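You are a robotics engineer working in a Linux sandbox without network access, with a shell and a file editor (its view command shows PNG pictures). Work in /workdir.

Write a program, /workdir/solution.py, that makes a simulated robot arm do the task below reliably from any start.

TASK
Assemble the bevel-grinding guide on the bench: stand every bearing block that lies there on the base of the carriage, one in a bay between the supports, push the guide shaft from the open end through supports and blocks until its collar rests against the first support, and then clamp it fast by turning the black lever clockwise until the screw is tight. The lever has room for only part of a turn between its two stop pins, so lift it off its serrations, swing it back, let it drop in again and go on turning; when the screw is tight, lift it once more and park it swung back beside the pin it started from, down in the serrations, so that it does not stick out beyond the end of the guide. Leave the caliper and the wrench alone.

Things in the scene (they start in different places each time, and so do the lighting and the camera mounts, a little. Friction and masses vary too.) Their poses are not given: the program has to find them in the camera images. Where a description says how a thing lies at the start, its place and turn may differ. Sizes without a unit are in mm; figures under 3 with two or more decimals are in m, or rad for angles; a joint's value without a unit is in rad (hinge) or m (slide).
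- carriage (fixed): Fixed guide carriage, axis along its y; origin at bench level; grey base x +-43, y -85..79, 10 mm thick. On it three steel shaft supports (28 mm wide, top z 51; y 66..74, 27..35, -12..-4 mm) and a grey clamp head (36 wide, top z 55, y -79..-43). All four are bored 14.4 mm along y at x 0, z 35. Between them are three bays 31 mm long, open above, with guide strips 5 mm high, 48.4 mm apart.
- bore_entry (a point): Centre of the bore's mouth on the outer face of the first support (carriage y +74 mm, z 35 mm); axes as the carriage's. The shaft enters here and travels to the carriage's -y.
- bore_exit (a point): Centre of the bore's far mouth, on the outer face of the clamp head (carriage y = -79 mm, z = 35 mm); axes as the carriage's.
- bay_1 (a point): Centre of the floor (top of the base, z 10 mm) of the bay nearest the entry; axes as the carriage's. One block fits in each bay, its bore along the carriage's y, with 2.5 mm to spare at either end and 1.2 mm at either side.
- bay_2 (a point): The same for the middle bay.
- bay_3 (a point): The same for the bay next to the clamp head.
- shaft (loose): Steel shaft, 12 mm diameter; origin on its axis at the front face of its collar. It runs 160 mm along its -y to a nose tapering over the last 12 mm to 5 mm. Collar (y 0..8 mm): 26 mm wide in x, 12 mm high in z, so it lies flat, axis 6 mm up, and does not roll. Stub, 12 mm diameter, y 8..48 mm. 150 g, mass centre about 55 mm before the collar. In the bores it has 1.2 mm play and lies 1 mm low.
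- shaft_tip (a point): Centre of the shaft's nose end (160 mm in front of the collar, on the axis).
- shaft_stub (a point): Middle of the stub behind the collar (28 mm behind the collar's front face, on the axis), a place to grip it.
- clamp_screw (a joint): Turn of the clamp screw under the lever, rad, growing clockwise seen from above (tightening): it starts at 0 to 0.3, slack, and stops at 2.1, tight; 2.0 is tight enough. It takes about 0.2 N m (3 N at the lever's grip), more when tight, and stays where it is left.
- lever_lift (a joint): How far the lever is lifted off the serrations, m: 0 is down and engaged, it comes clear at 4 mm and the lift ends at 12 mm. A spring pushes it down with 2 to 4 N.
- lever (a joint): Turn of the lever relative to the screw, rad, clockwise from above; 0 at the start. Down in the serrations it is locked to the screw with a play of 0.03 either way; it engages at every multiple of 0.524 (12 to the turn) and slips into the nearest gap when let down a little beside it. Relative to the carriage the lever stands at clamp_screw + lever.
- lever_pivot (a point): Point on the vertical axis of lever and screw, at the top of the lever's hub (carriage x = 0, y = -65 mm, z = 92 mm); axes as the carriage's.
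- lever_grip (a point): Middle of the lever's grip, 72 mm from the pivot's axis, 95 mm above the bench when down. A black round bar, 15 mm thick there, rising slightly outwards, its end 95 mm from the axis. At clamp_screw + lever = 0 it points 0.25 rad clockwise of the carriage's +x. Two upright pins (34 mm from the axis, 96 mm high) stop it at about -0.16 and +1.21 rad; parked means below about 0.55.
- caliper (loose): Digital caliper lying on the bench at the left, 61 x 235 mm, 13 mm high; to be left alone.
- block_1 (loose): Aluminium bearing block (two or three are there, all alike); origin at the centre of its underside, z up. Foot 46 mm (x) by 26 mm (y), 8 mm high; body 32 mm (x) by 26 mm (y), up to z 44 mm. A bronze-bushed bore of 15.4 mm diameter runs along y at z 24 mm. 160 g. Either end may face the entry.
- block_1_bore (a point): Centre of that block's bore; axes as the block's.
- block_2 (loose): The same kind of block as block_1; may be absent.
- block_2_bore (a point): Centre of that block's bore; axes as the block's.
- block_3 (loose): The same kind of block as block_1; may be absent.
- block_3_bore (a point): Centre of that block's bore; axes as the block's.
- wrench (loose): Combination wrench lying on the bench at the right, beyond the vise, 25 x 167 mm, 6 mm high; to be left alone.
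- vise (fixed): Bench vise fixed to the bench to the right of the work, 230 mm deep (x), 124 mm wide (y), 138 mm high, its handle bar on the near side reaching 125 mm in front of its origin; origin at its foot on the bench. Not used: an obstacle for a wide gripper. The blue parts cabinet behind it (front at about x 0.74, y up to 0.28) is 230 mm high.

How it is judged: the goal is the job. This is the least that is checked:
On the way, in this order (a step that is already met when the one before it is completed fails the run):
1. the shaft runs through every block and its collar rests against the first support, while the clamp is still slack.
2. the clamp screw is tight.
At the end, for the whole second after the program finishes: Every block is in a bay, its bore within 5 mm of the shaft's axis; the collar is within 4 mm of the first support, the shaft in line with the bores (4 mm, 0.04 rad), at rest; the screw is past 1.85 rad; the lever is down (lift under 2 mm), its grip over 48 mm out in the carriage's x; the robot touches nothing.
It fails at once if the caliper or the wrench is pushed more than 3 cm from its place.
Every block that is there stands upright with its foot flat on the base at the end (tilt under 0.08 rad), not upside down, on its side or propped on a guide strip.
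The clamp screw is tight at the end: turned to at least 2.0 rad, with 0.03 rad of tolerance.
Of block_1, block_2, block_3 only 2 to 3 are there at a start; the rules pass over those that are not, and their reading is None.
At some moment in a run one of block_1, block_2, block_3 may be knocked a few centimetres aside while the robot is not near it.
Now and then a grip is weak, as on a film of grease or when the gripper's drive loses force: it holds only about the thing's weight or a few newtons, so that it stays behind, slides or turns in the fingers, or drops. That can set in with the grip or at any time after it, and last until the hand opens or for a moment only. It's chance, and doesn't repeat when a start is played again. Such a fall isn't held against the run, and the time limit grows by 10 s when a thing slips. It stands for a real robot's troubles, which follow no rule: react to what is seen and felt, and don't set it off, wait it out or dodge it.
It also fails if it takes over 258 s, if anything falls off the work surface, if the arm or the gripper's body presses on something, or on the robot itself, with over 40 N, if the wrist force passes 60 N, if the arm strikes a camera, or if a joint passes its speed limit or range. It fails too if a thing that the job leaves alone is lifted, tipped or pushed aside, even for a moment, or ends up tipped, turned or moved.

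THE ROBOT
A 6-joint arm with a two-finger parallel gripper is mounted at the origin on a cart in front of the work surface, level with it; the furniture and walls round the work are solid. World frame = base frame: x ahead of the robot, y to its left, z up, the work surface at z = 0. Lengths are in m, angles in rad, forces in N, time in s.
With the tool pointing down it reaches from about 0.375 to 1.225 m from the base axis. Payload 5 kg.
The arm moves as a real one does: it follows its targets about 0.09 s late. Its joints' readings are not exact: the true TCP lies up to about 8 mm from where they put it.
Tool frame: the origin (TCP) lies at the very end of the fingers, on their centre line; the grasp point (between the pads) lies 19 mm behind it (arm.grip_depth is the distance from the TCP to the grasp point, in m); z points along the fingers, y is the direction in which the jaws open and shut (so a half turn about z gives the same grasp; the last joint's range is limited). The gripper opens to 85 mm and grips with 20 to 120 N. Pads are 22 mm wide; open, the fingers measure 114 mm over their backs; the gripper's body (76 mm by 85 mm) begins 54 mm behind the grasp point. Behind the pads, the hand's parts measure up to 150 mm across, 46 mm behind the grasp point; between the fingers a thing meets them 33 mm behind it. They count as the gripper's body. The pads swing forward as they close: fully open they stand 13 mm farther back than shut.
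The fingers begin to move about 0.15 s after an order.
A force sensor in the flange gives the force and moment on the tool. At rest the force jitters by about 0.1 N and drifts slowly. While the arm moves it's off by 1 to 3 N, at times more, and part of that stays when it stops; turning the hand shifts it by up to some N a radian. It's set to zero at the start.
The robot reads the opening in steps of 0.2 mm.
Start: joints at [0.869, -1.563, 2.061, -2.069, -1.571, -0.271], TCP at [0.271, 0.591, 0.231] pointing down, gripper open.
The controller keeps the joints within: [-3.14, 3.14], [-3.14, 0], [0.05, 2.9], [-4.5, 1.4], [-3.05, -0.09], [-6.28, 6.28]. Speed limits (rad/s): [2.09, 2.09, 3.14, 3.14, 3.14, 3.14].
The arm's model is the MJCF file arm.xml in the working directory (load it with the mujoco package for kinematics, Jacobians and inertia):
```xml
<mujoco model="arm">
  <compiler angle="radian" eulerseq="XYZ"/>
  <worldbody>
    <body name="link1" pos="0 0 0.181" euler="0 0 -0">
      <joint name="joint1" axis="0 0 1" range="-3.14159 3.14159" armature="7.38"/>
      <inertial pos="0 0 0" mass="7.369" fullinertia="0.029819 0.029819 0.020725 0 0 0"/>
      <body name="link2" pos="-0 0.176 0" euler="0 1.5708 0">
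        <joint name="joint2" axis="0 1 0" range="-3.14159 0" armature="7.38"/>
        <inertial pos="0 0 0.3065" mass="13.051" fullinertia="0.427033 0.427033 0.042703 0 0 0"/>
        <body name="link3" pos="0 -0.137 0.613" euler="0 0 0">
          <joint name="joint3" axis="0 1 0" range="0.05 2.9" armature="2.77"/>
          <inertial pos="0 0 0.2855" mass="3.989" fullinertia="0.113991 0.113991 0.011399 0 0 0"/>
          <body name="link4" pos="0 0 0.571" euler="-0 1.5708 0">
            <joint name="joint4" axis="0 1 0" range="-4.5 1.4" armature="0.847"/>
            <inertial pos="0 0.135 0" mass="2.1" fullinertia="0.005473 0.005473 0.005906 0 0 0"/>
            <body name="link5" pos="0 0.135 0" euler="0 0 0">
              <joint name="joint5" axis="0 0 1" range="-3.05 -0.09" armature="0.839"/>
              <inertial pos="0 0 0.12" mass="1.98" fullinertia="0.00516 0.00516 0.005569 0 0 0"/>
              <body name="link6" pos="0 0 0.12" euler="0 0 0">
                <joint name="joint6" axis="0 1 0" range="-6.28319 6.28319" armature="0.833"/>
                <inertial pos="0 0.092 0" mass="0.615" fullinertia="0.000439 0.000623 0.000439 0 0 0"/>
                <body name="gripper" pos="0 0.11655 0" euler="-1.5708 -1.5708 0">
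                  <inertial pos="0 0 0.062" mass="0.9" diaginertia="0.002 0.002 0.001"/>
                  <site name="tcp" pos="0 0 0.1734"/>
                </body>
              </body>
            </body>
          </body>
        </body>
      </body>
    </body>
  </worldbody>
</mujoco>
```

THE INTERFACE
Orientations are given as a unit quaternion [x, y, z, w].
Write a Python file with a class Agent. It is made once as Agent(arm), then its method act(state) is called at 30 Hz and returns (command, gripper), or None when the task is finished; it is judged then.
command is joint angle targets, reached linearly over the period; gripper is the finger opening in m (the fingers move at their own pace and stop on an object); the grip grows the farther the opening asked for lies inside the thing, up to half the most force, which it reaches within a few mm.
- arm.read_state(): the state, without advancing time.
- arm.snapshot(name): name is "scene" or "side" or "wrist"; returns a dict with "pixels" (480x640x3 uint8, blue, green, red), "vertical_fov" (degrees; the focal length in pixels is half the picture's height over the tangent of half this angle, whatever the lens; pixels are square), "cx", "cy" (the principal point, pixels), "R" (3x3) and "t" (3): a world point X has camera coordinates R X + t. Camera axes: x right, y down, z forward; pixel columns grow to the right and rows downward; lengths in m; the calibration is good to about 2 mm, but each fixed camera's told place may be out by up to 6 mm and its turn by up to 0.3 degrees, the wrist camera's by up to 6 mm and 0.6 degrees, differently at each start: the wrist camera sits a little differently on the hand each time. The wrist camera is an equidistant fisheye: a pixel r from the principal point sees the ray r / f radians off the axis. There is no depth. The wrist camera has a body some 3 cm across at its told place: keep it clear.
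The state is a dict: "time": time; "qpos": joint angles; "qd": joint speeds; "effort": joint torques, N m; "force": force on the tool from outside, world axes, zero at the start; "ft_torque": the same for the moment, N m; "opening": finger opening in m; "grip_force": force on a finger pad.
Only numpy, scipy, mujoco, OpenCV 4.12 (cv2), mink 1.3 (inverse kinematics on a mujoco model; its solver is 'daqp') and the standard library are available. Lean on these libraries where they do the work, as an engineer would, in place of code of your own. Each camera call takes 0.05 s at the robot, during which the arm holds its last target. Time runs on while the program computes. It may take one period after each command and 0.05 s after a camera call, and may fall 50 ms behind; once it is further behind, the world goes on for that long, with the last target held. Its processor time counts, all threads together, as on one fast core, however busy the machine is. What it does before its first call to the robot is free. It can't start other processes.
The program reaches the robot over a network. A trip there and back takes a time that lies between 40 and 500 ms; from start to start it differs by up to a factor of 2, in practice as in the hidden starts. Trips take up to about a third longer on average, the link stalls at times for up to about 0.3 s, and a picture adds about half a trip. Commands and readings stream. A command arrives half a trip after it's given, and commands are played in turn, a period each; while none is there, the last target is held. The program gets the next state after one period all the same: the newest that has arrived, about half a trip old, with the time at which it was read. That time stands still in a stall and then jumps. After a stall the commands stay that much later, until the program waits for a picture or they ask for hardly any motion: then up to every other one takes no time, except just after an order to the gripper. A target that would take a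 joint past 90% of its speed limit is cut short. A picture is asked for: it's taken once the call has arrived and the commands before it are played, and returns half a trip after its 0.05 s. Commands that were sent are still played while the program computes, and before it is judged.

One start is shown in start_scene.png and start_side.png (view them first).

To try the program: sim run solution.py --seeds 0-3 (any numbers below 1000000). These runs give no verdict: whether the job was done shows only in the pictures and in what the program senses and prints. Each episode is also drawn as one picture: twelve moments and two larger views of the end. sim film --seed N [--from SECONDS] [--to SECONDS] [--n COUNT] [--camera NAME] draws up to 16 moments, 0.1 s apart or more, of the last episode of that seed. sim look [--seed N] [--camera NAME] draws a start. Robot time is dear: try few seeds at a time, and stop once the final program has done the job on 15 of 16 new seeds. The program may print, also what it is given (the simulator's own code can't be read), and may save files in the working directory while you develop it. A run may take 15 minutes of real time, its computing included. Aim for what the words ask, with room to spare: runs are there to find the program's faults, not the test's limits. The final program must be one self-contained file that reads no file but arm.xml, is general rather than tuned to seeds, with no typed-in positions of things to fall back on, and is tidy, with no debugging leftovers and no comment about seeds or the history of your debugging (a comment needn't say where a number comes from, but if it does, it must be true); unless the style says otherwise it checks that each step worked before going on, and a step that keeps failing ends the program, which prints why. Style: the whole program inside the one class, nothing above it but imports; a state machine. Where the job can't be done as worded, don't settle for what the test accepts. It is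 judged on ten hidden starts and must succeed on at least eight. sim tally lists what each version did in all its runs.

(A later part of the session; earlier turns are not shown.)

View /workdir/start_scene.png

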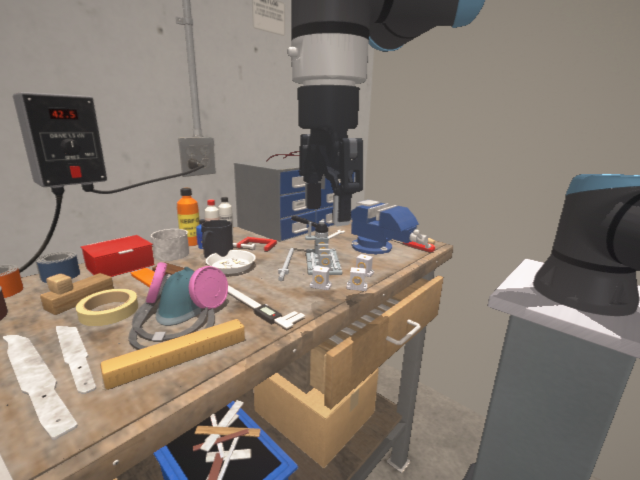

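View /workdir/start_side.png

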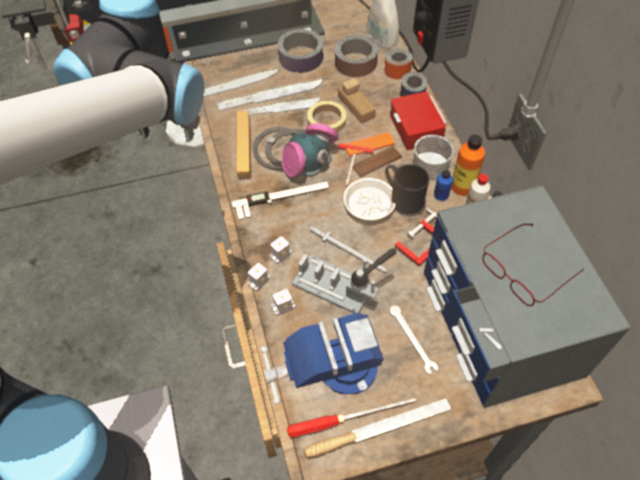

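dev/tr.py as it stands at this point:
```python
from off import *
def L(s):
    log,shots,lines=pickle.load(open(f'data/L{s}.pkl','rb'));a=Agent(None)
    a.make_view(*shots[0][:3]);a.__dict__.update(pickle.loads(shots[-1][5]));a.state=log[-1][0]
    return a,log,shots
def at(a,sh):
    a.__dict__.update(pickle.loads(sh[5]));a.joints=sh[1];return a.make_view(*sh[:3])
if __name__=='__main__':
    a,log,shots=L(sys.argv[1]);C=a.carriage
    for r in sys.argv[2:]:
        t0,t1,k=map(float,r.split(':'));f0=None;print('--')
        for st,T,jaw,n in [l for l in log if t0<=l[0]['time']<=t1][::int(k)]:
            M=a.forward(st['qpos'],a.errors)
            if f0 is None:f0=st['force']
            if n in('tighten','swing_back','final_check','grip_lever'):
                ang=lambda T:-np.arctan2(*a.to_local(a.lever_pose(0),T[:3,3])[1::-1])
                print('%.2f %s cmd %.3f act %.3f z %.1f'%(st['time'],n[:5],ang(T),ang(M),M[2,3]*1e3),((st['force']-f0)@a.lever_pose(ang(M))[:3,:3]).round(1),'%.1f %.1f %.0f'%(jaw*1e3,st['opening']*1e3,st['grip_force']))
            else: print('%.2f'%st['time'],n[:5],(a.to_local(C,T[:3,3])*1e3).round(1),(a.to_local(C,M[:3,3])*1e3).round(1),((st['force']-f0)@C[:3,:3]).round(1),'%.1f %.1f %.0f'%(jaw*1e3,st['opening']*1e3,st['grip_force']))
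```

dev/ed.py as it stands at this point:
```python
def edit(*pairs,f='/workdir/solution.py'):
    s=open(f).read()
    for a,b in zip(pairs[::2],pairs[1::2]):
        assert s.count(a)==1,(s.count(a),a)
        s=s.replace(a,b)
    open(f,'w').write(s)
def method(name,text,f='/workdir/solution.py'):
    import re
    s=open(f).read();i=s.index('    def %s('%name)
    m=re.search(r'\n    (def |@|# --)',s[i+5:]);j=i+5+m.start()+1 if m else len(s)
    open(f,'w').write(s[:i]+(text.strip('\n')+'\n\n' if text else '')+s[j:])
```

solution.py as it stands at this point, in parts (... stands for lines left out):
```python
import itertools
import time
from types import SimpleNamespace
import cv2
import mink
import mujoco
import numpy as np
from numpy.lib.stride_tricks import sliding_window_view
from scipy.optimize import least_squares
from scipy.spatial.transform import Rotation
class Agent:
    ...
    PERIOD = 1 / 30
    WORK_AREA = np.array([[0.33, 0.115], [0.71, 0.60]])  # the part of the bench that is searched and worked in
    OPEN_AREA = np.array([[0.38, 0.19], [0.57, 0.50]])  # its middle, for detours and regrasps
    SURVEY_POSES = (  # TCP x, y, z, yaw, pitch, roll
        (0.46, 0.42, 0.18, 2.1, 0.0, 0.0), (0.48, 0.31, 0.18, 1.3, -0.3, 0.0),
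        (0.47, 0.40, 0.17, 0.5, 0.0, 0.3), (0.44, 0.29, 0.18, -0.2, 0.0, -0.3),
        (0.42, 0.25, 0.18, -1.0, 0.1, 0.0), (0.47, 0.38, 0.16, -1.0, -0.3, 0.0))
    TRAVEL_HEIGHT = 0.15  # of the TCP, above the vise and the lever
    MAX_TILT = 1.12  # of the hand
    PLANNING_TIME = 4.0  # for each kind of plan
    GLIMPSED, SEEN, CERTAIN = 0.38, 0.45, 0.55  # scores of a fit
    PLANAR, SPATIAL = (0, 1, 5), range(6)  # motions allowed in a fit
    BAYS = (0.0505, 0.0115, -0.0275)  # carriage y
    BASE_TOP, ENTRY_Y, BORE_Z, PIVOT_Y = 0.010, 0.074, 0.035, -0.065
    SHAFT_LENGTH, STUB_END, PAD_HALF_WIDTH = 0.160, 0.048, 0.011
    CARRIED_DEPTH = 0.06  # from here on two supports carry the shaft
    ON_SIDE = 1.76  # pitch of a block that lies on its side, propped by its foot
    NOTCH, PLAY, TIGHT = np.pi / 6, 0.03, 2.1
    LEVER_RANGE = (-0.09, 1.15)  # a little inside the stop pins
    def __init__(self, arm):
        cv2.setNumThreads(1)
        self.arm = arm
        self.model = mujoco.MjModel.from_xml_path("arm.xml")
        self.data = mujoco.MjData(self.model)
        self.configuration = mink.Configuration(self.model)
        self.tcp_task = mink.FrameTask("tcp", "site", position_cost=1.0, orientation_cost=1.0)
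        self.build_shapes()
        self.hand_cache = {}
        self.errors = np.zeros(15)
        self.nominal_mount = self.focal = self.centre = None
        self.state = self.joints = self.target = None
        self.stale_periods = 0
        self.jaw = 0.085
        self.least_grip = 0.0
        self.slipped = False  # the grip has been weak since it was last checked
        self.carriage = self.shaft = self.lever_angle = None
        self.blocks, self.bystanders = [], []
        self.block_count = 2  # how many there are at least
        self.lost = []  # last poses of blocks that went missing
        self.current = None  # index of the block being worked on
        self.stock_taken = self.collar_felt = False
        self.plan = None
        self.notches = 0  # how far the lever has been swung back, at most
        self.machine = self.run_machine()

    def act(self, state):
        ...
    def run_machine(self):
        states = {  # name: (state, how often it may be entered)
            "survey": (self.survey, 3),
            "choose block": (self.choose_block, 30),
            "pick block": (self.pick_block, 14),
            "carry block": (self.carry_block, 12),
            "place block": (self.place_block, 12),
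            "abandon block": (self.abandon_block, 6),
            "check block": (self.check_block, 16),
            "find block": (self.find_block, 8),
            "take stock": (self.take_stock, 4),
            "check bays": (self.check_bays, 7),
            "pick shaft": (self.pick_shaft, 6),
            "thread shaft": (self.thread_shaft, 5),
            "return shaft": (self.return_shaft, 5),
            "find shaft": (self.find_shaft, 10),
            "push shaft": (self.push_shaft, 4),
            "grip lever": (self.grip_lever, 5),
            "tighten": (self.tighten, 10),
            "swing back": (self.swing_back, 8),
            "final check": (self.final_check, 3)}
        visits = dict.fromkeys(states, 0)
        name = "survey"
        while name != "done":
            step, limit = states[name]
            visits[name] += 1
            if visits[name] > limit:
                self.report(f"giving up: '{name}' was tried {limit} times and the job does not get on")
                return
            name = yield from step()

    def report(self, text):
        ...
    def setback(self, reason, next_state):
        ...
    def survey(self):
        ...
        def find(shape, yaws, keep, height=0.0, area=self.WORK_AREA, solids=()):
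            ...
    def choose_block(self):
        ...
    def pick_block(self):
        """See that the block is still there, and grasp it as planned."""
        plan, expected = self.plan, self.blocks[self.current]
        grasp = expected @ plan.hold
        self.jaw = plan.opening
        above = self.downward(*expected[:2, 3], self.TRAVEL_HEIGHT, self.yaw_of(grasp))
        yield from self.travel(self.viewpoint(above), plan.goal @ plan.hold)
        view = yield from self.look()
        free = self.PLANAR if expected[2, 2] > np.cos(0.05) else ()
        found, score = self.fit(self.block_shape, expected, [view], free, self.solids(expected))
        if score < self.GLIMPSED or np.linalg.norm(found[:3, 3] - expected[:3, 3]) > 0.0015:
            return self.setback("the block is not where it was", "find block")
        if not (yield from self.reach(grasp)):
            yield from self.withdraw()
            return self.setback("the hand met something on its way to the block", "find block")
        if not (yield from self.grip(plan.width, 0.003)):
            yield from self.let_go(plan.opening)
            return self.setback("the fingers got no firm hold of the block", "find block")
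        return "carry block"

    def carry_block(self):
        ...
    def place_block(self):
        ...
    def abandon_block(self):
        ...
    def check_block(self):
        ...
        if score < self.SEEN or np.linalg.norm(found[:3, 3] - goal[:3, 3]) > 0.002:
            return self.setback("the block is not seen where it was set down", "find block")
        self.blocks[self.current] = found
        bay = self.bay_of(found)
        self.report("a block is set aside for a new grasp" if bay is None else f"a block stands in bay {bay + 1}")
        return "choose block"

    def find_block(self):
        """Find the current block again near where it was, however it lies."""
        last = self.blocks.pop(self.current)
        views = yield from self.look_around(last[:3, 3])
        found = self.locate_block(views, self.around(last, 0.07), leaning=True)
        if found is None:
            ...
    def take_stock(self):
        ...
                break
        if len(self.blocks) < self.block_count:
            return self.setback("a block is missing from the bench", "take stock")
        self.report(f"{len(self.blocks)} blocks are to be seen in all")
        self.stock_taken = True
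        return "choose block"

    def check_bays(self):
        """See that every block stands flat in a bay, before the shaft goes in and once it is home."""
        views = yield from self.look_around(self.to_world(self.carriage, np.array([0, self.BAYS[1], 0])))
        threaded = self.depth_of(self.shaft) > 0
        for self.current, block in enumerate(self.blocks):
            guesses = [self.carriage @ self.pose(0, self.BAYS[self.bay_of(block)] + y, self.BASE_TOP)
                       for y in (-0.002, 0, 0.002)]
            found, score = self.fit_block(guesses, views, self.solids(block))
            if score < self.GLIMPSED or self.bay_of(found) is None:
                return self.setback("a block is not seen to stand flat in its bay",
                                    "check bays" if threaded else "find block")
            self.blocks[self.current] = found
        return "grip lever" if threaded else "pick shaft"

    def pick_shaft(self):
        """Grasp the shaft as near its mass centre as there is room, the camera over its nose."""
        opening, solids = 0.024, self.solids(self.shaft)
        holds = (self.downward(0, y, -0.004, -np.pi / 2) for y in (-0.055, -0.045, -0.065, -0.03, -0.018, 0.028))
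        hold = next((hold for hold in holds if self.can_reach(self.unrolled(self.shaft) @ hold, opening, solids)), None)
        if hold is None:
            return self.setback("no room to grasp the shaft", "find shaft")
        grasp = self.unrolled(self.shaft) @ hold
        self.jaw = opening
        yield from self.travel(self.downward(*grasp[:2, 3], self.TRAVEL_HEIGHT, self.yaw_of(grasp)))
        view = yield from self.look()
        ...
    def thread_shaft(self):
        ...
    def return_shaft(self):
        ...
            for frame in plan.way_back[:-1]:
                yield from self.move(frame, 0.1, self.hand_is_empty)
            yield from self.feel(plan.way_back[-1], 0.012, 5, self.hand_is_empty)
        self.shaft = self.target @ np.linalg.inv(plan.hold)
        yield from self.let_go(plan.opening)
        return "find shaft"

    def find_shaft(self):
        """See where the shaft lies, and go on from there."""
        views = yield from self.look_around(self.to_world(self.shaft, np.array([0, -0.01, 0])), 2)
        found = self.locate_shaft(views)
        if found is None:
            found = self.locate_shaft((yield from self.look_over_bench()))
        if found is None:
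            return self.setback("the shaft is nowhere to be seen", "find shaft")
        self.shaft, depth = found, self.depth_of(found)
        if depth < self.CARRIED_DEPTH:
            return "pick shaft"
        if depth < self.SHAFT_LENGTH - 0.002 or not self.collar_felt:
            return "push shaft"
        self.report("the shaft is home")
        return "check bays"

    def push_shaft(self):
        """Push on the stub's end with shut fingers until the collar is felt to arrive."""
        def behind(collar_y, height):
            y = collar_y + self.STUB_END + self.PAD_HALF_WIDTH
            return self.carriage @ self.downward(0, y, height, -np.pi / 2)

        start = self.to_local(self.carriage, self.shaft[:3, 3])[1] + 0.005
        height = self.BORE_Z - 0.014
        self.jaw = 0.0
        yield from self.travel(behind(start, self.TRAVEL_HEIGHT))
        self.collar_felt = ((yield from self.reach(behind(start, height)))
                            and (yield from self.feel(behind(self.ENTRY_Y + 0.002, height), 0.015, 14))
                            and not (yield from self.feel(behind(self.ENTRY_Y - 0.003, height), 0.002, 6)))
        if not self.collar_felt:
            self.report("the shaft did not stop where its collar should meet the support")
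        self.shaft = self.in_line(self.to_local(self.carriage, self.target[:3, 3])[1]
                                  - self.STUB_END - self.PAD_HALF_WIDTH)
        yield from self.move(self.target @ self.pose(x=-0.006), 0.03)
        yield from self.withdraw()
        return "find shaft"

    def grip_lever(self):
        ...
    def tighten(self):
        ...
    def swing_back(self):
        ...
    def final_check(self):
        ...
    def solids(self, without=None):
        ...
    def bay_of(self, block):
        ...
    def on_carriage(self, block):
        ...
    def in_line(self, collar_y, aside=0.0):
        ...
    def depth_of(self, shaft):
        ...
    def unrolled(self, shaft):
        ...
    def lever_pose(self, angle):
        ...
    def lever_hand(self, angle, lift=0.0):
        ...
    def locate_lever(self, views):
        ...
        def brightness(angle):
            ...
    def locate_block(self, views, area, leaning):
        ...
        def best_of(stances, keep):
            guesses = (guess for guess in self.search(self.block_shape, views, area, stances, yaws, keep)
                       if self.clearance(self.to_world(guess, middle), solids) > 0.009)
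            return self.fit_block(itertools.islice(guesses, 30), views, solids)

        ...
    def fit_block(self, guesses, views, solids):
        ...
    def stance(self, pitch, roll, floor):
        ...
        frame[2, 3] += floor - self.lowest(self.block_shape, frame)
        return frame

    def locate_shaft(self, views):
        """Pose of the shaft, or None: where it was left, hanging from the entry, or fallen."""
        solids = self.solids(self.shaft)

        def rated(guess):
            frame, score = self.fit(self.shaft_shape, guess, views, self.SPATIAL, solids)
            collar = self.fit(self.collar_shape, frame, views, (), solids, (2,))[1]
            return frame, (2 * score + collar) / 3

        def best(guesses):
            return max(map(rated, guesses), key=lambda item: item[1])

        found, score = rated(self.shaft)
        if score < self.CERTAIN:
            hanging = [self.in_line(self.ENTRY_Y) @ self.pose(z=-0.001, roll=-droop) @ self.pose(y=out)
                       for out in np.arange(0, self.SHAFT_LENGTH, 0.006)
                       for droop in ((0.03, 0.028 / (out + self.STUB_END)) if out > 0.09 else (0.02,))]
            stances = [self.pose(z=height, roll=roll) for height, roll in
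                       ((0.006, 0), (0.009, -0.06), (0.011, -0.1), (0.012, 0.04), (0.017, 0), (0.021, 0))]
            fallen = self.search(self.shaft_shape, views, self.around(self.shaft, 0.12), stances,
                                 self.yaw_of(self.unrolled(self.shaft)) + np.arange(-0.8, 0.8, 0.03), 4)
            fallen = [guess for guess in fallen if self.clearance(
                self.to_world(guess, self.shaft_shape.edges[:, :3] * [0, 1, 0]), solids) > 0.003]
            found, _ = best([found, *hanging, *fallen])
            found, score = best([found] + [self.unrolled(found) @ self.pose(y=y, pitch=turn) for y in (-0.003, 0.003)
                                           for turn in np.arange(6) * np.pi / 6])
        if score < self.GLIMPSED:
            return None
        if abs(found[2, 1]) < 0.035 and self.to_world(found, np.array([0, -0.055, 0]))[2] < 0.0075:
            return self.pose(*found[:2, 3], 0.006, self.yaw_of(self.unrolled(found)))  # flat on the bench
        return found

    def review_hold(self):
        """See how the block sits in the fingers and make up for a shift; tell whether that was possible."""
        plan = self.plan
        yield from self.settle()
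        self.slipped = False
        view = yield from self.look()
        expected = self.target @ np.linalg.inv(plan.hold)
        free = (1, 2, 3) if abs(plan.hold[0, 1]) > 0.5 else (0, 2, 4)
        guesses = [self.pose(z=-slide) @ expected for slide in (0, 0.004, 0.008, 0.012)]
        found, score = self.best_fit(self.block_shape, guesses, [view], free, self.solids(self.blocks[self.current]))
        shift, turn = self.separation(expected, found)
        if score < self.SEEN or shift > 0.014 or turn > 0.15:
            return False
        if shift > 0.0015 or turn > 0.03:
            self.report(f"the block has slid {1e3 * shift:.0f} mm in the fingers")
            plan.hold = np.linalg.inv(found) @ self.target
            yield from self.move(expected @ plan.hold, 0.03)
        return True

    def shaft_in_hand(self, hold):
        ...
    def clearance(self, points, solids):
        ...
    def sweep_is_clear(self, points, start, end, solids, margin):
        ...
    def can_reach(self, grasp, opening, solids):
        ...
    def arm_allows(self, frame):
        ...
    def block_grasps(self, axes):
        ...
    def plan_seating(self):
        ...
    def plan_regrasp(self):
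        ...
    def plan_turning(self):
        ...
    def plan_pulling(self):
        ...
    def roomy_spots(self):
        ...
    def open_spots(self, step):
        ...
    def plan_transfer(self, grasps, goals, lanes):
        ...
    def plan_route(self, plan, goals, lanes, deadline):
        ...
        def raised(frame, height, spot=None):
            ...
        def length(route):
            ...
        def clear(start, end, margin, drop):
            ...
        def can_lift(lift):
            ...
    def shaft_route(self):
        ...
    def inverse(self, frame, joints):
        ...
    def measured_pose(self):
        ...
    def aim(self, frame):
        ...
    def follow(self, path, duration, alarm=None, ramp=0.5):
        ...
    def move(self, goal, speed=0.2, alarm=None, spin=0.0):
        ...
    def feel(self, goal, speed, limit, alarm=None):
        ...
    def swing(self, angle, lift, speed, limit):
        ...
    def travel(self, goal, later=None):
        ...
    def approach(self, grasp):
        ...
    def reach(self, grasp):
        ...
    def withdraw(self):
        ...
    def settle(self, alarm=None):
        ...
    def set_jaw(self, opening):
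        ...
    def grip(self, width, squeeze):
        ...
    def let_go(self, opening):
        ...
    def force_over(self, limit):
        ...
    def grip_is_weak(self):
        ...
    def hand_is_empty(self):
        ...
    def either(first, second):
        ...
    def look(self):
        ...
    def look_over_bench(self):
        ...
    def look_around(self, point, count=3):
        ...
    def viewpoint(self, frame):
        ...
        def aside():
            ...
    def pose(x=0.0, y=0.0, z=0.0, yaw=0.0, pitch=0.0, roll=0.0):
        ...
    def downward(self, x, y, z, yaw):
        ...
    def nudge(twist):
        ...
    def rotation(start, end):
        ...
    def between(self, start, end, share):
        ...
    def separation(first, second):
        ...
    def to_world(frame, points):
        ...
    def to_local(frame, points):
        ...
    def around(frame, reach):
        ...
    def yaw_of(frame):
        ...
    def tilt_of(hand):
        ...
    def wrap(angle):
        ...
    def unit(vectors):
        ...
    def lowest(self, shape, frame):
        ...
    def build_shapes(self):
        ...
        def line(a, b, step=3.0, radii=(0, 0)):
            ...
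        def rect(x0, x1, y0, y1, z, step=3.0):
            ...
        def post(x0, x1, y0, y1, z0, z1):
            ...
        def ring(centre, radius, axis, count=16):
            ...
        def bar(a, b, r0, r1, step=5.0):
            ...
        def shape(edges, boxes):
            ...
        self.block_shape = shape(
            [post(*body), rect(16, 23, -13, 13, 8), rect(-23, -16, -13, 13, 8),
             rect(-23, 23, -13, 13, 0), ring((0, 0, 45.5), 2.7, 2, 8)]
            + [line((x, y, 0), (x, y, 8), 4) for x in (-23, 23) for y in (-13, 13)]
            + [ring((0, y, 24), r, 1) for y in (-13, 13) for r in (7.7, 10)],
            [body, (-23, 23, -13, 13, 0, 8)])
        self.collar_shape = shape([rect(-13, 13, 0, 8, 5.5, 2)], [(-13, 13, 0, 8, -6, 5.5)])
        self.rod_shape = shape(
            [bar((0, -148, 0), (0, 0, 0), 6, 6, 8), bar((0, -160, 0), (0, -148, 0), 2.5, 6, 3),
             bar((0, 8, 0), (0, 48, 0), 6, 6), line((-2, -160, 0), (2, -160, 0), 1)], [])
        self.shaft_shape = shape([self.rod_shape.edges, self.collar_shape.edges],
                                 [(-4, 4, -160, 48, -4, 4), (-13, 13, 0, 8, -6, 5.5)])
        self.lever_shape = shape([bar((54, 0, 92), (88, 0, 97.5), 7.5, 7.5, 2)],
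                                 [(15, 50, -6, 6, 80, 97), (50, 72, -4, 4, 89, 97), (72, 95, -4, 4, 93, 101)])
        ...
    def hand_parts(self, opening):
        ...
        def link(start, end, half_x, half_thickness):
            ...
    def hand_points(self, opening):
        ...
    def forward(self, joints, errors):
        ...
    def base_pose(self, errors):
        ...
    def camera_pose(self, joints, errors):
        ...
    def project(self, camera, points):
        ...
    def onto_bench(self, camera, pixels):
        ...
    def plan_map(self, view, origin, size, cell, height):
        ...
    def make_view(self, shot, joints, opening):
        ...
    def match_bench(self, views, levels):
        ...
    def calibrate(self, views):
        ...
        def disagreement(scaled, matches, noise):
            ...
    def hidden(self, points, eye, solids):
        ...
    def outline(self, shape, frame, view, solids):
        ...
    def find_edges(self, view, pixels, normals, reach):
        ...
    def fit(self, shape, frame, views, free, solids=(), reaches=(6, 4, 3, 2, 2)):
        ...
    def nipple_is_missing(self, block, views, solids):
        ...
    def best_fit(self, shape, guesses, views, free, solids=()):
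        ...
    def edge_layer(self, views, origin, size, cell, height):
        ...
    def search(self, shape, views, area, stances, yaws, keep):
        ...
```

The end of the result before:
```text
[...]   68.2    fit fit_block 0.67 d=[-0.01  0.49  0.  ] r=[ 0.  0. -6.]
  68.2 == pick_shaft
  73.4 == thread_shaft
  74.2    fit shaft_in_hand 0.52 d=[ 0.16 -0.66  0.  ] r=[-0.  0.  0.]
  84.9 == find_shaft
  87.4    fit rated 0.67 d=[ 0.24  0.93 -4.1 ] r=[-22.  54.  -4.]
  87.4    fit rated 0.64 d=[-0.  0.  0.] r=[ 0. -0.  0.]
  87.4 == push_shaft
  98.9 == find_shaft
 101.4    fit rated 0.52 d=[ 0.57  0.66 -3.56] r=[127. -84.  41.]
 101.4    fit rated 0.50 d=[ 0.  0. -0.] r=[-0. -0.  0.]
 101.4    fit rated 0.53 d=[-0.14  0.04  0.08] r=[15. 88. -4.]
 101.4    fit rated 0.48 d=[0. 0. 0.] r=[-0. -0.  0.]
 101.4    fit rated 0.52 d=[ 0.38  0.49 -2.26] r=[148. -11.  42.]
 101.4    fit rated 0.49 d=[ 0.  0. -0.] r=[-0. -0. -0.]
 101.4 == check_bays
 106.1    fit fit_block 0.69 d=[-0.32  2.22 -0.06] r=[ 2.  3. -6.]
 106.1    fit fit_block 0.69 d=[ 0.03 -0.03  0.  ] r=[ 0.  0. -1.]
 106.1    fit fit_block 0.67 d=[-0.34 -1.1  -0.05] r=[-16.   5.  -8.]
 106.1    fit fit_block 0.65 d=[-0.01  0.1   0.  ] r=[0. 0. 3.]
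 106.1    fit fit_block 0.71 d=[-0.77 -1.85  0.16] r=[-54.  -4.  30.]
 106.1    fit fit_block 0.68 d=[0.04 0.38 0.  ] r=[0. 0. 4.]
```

```bash
cd /workdir; cat > dev/p8.py <<'E'
from tr import *
a,log,shots=L('405');S=[s for s in shots if s[4]=='check_bays'][-3:];V=[at(a,s) for s in S]
b=[b for b in a.blocks if a.bay_of(b)==2][0];sol=a.solids(b)
G=[a.carriage@a.pose(0,a.BAYS[2]+y,.01) for y in(-.002,0,.002)]
fs=a.best_fit(a.block_shape,G,V,a.SPATIAL,sol);fp=a.best_fit(a.block_shape,G,V,a.PLANAR,sol)
C=np.linalg.inv(a.carriage);print(ps(C@fs[0]),fs[1],ps(C@fp[0]),fp[1])
rows=[]
for f in (fs,fp):
    r=[]
    for v in V:
        c=(a.project(v.camera,a.to_world(b,np.array([[0,0,.025]])))[0]*7).astype(int);im=np.pad(draw(a,v,sol+[(a.block_shape,f[0])],7),((350,350),(350,350),(0,0)))
        r.append(im[c[1]+50:c[1]+650,c[0]+20:c[0]+680])
    rows.append(np.hstack(r))
cv2.imwrite('m.png',np.vstack(rows))
E
python3 dev/p8.py
```

View /workdir/m.png

```text
[  0.8 -32.2   9.6][-0.38 -0.5  -3.25] 0.6507984896777889 [  0.6 -29.7  10. ][-0.65  0.    0.  ] 0.6006245902175567
```

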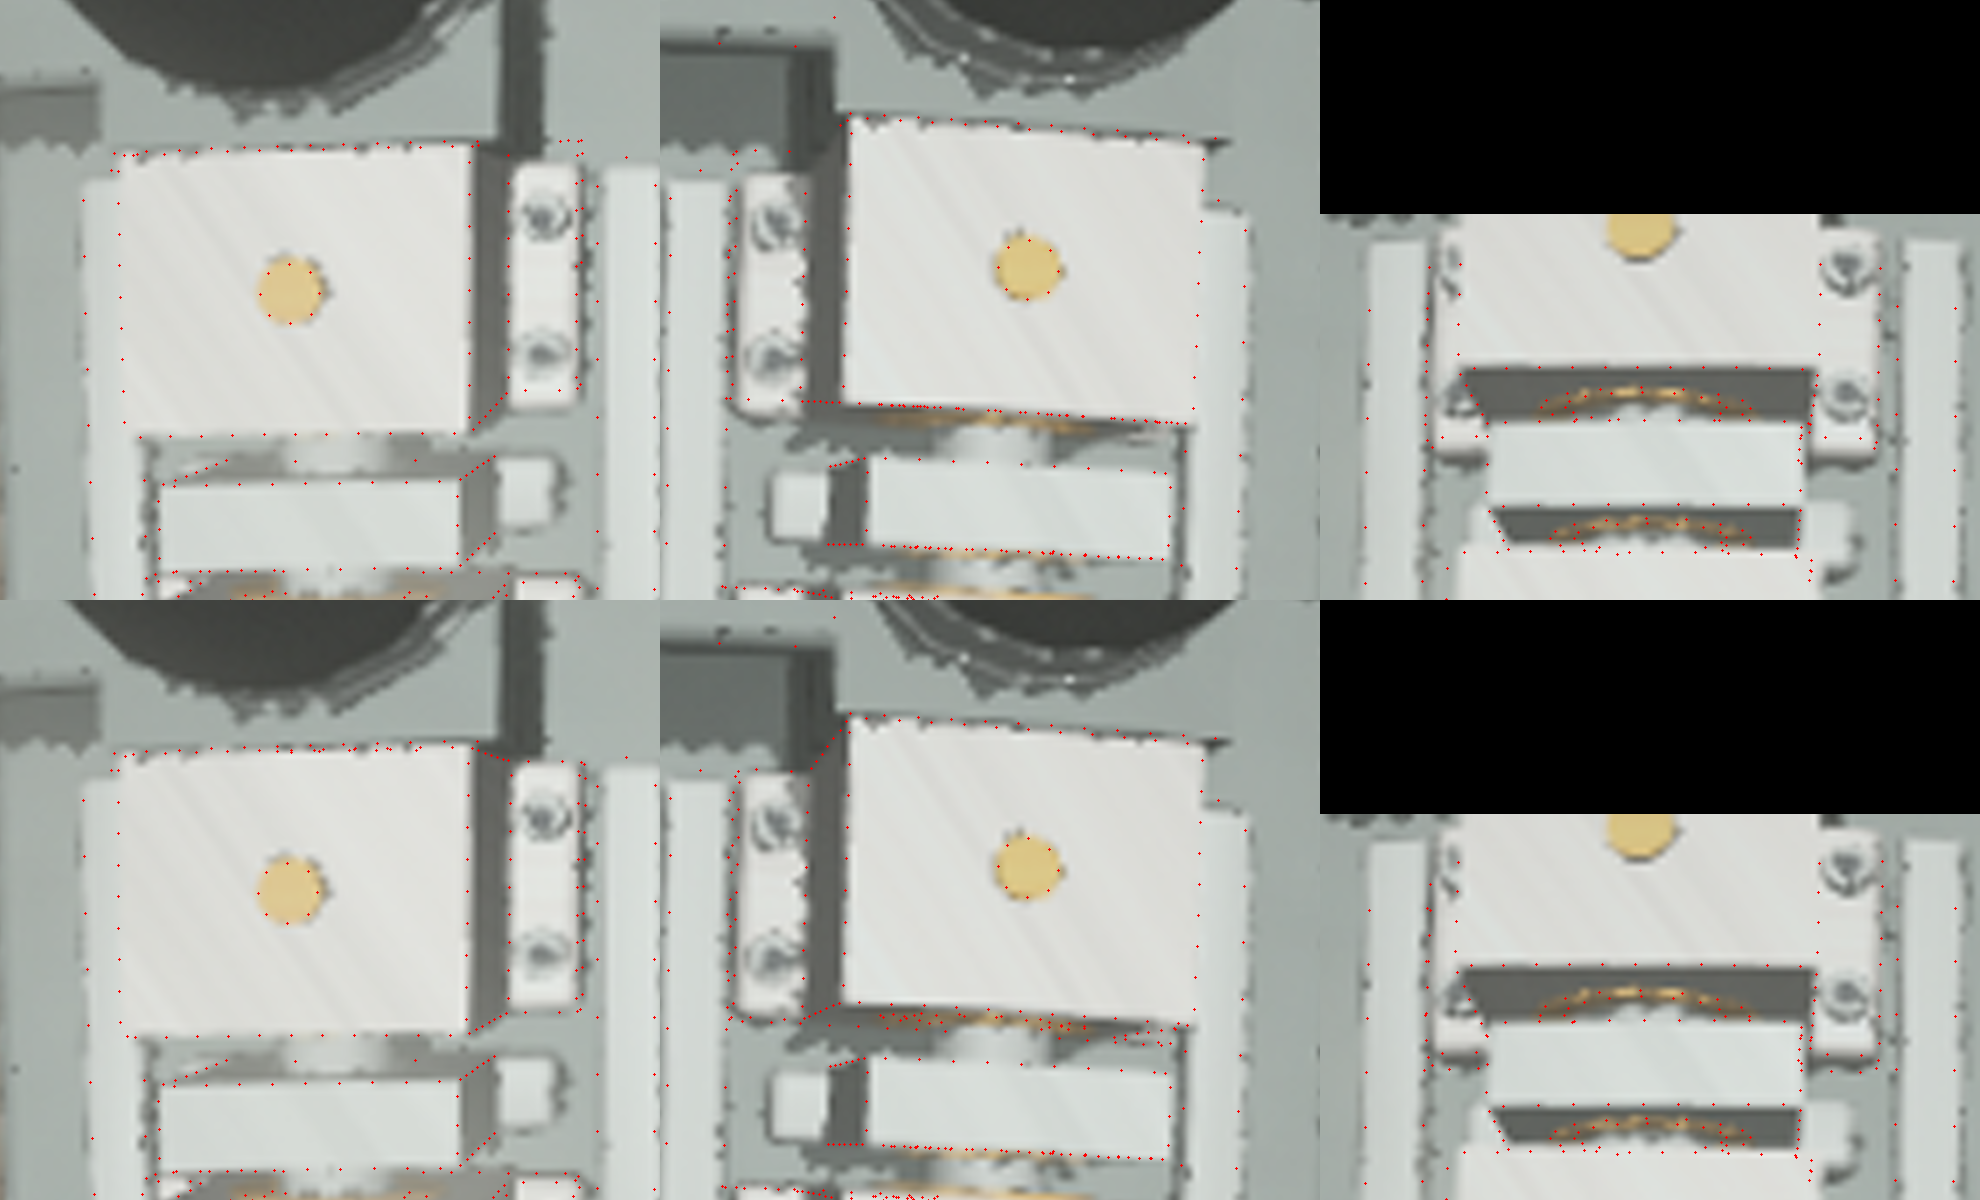

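```bash
cd /workdir/dev && python3 - <<'E'
from ed import *
method('fit_block','''    def fit_block(self, guesses, views, free, solids):
        """The best fit of a block, or a fit flat on bench or base if that is about as good."""
        found, score = self.best_fit(self.block_shape, guesses, views, free, solids)
        if found is not None and found[2, 2] > np.cos(0.15):
            x, y, z = self.to_world(found, np.array([0, 0, 0.035]))
            floor = self.BASE_TOP if z > 0.04 else 0.0
            flat = self.fit(self.block_shape, self.pose(x, y, floor, self.yaw_of(found)), views, self.PLANAR, solids)
            may_be_propped = found[2, 2] < np.cos(0.08)
            if flat[1] > score - (0.05 if may_be_propped else 0.15):
                return flat
        return found, score
''')
method('check_bays','''    def check_bays(self):
        """See that every block stands flat in a bay, before the shaft goes in and once it is home."""
        views = yield from self.look_around(self.to_world(self.carriage, np.array([0, self.BAYS[1], 0])))
        threaded = self.depth_of(self.shaft) > 0
        free = (0, 1, 2, 4, 5)  # between the supports a block can only lean sideways
        for self.current, block in enumerate(self.blocks):
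            guesses = [self.carriage @ self.pose(0, self.BAYS[self.bay_of(block)] + y, self.BASE_TOP)
                       for y in (-0.002, 0, 0.002)]
            found, score = self.fit_block(guesses, views, free, self.solids(block))
            if score < self.GLIMPSED or self.bay_of(found) is None:
                return self.setback("a block is not seen to stand flat in its bay",
                                    "check bays" if threaded else "find block")
            self.blocks[self.current] = found
        if not threaded:
            return "pick shaft"
        if not self.stub_is_seen(self.in_line(self.ENTRY_Y), views):
            return self.setback("the shaft's stub is not seen at the entry", "find shaft")
        self.report("the shaft is home")
        return "grip lever"
''')
method('find_shaft','''    def find_shaft(self):
        """See where the shaft lies, and go on from there."""
        views = yield from self.look_around(self.to_world(self.shaft, np.array([0, -0.01, 0])), 2)
        found = self.locate_shaft(views)
        if found is None:
            found = self.locate_shaft((yield from self.look_over_bench()))
        if found is None:
            return self.setback("the shaft is nowhere to be seen", "find shaft")
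        self.shaft, depth = found, self.depth_of(found)
        if depth >= self.CARRIED_DEPTH:
            return "push shaft"
        return "pick shaft" if depth > 0 else "check bays"
''')
edit("self.fit_block(itertools.islice(guesses, 30), views, solids)","self.fit_block(itertools.islice(guesses, 30), views, self.SPATIAL, solids)",
"self.stock_taken = self.collar_felt = False","self.stock_taken = False",
'(self.check_bays, 7)','(self.check_bays, 10)',
'''        self.collar_felt = ((yield from self.reach(behind(start, height)))
                            and (yield from self.feel(behind(self.ENTRY_Y + 0.002, height), 0.015, 14))
                            and not (yield from self.feel(behind(self.ENTRY_Y - 0.003, height), 0.002, 6)))
        if not self.collar_felt:
            self.report("the shaft did not stop where its collar should meet the support")
''','''        collar_felt = ((yield from self.reach(behind(start, height)))
                       and (yield from self.feel(behind(self.ENTRY_Y + 0.002, height), 0.015, 14))
                       and not (yield from self.feel(behind(self.ENTRY_Y - 0.003, height), 0.002, 6)))
''',
'''        yield from self.withdraw()
        return "find shaft"
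''','''        yield from self.withdraw()
        if not collar_felt:
            return self.setback("the shaft did not stop where its collar should meet the support", "find shaft")
        return "check bays"
''',
'''        def rated(guess):
            frame, score = self.fit(self.shaft_shape, guess, views, self.SPATIAL, solids)
''','''        def hanging(out, droop):
            return self.in_line(self.ENTRY_Y) @ self.pose(z=-0.001, roll=-droop) @ self.pose(y=out)

        def rated(guess):
            carried = self.depth_of(guess) >= self.CARRIED_DEPTH  # then it can only slide and roll
            frame, score = self.fit(self.shaft_shape, guess, views, (1, 4) if carried else self.SPATIAL, solids)
            if carried and not self.stub_is_seen(frame, views):
                return frame, 0.0
''',
'''        found, score = rated(self.shaft)
        if score < self.CERTAIN:
            hanging = [self.in_line(self.ENTRY_Y) @ self.pose(z=-0.001, roll=-droop) @ self.pose(y=out)
                       for out in np.arange(0, self.SHAFT_LENGTH, 0.006)
                       for droop in ((0.03, 0.028 / (out + self.STUB_END)) if out > 0.09 else (0.02,))]
''','''        depth = self.depth_of(self.shaft)
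        found, score = rated(hanging(self.SHAFT_LENGTH - depth, 0.03) if depth >= self.CARRIED_DEPTH else self.shaft)
        if score < self.CERTAIN:
            entered = [hanging(out, droop) for out in np.arange(0, self.SHAFT_LENGTH, 0.006)
                       for droop in ((0.03, 0.028 / (out + self.STUB_END)) if out > 0.1 else (0.02,))]
''',
"best([found, *hanging, *fallen])","best([found, *entered, *fallen])",
'''    def review_hold(self):''','''    def stub_is_seen(self, shaft, views):
        return self.fit(self.stub_shape, self.unrolled(shaft), views, (0,), reaches=(3, 2))[1] > self.GLIMPSED

    def review_hold(self):''',
'''        self.rod_shape = shape(''','''        self.stub_shape = shape([bar((0, 12, 0), (0, 46, 0), 6, 6, 1.5)], [])
        self.rod_shape = shape(''')
E
cd ..; awk 'length>120{print FILENAME": "FNR}' solution.py; cat > dev/p9.py <<'E'
"""replay logged pictures through the current checks"""
from tr import *
import itertools
for name in sys.argv[1:]:
    a,log,shots=L(name);a.report=lambda t:0;out=[]
    for st,g in itertools.groupby(shots,key=lambda s:s[4]):
        g=list(g)
        if st not in('check_bays','find_shaft','find_block'): continue
        V=[at(a,s) for s in g[:2 if st=='find_shaft' else 3]]
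        if len(V)<2: continue
        def la(*x):
            yield
            return V
        a.look_around=a.look_over_bench=la;C=np.linalg.inv(a.carriage)
        stub=lambda T:a.fit(a.stub_shape,a.unrolled(T),V,(0,),reaches=(3,2))[1]
        if st=='check_bays':
            sc=[];fb=Agent.fit_block
            def f(*x):
                r=fb(a,*x);sc.append('%.2f%s'%(r[1],'' if r[0][2,2]>.99999 else '!'));return r
            a.fit_block=f;r=drive(a.check_bays());del a.fit_block
            out.append('bays %s stub %.2f -> %s'%(' '.join(sc),stub(a.in_line(a.ENTRY_Y)),r))
        elif st=='find_shaft':
            d0=a.depth_of(a.shaft);t=time.time();r=drive(a.find_shaft());out.append('shaft %.0f->%.1f stub %.2f %s %.1fs'%(d0*1e3,a.depth_of(a.shaft)*1e3,stub(a.shaft),r,time.time()-t))
    print(name,' | '.join(out),flush=True)
E
export OMP_NUM_THREADS=1 OPENBLAS_NUM_THREADS=1; python3 dev/p9.py 405 407 201 0 & python3 dev/p9.py 1 2 3 4 & python3 dev/p9.py 5 6 8 23 & python3 dev/p9.py 4c 2a 4a; wait
```

```text
5 
6 bays 0.64 0.69 0.68 stub 0.06 -> pick shaft | shaft 91->90.9 stub 0.63 push shaft 0.0s
8 bays 0.72 0.65 0.70 stub 0.08 -> pick shaft | shaft 91->90.9 stub 0.64 push shaft 0.0s
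23 bays 0.73 0.74 stub 0.06 -> pick shaft | shaft 91->90.5 stub 0.65 push shaft 0.0s
1 bays 0.67 0.62 stub 0.08 -> pick shaft | shaft 0->0.0 stub 0.70 check bays 2.1s | shaft 91->90.8 stub 0.73 push shaft 0.0s | bays 0.61 0.65 stub 0.72 -> grip lever
405 bays 0.60 0.64 0.63 stub 0.07 -> pick shaft | shaft 0->0.0 stub 0.57 check bays 2.3s | shaft 92->91.1 stub 0.68 push shaft 0.0s | bays 0.60 0.63 0.61 stub 0.59 -> grip lever
4c bays 0.71 0.67 0.69 stub 0.09 -> pick shaft | shaft 0->0.0 stub 0.60 check bays 2.5s | shaft 92->90.9 stub 0.77 push shaft 0.0s | bays 0.69 0.66 0.68 stub 0.57 -> grip lever
2 bays 0.67 0.70 0.66 stub 0.08 -> pick shaft | shaft 92->91.0 stub 0.73 push shaft 0.0s | bays 0.67 0.69 0.66 stub 0.75 -> grip lever
407 bays 0.69 0.69 0.67 stub 0.05 -> pick shaft | shaft 92->90.9 stub 0.68 push shaft 0.0s | bays 0.69 0.65 0.68 stub 0.56 -> pick shaft
201 bays 0.68 0.67 stub 0.06 -> pick shaft | shaft 91->90.5 stub 0.62 push shaft 0.0s | bays 0.65 0.57 stub 0.66 -> grip lever
2a bays 0.65 0.68 0.70 stub 0.07 -> pick shaft | bays 0.65 0.69 0.70 stub 0.08 -> pick shaft | shaft 0->0.0 stub 0.73 check bays 2.4s | shaft 116->115.7 stub 0.65 push shaft 0.0s
3 bays 0.67 0.64 0.59 stub 0.07 -> pick shaft | shaft 29->18.6 stub 0.71 pick shaft 2.1s | shaft 91->91.3 stub 0.76 push shaft 0.0s | bays 0.61 0.60 0.59 stub 0.71 -> grip lever
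4 bays 0.70 0.67 0.69 stub 0.08 -> pick shaft | shaft 6->0.0 stub 0.73 check bays 0.0s | shaft 93->90.8 stub 0.77 push shaft 0.0s | bays 0.69 0.68 0.66 stub 0.57 -> grip lever
4a bays 0.66 0.65 0.70 stub 0.07 -> pick shaft | shaft 0->0.0 stub 0.56 check bays 2.3s
0 bays 0.66 0.60 stub 0.06 -> pick shaft | shaft 0->0.0 stub 0.75 check bays 2.4s | shaft 92->90.9 stub 0.69 push shaft 2.4s | bays 0.71 0.62 stub 0.74 -> grip lever
```

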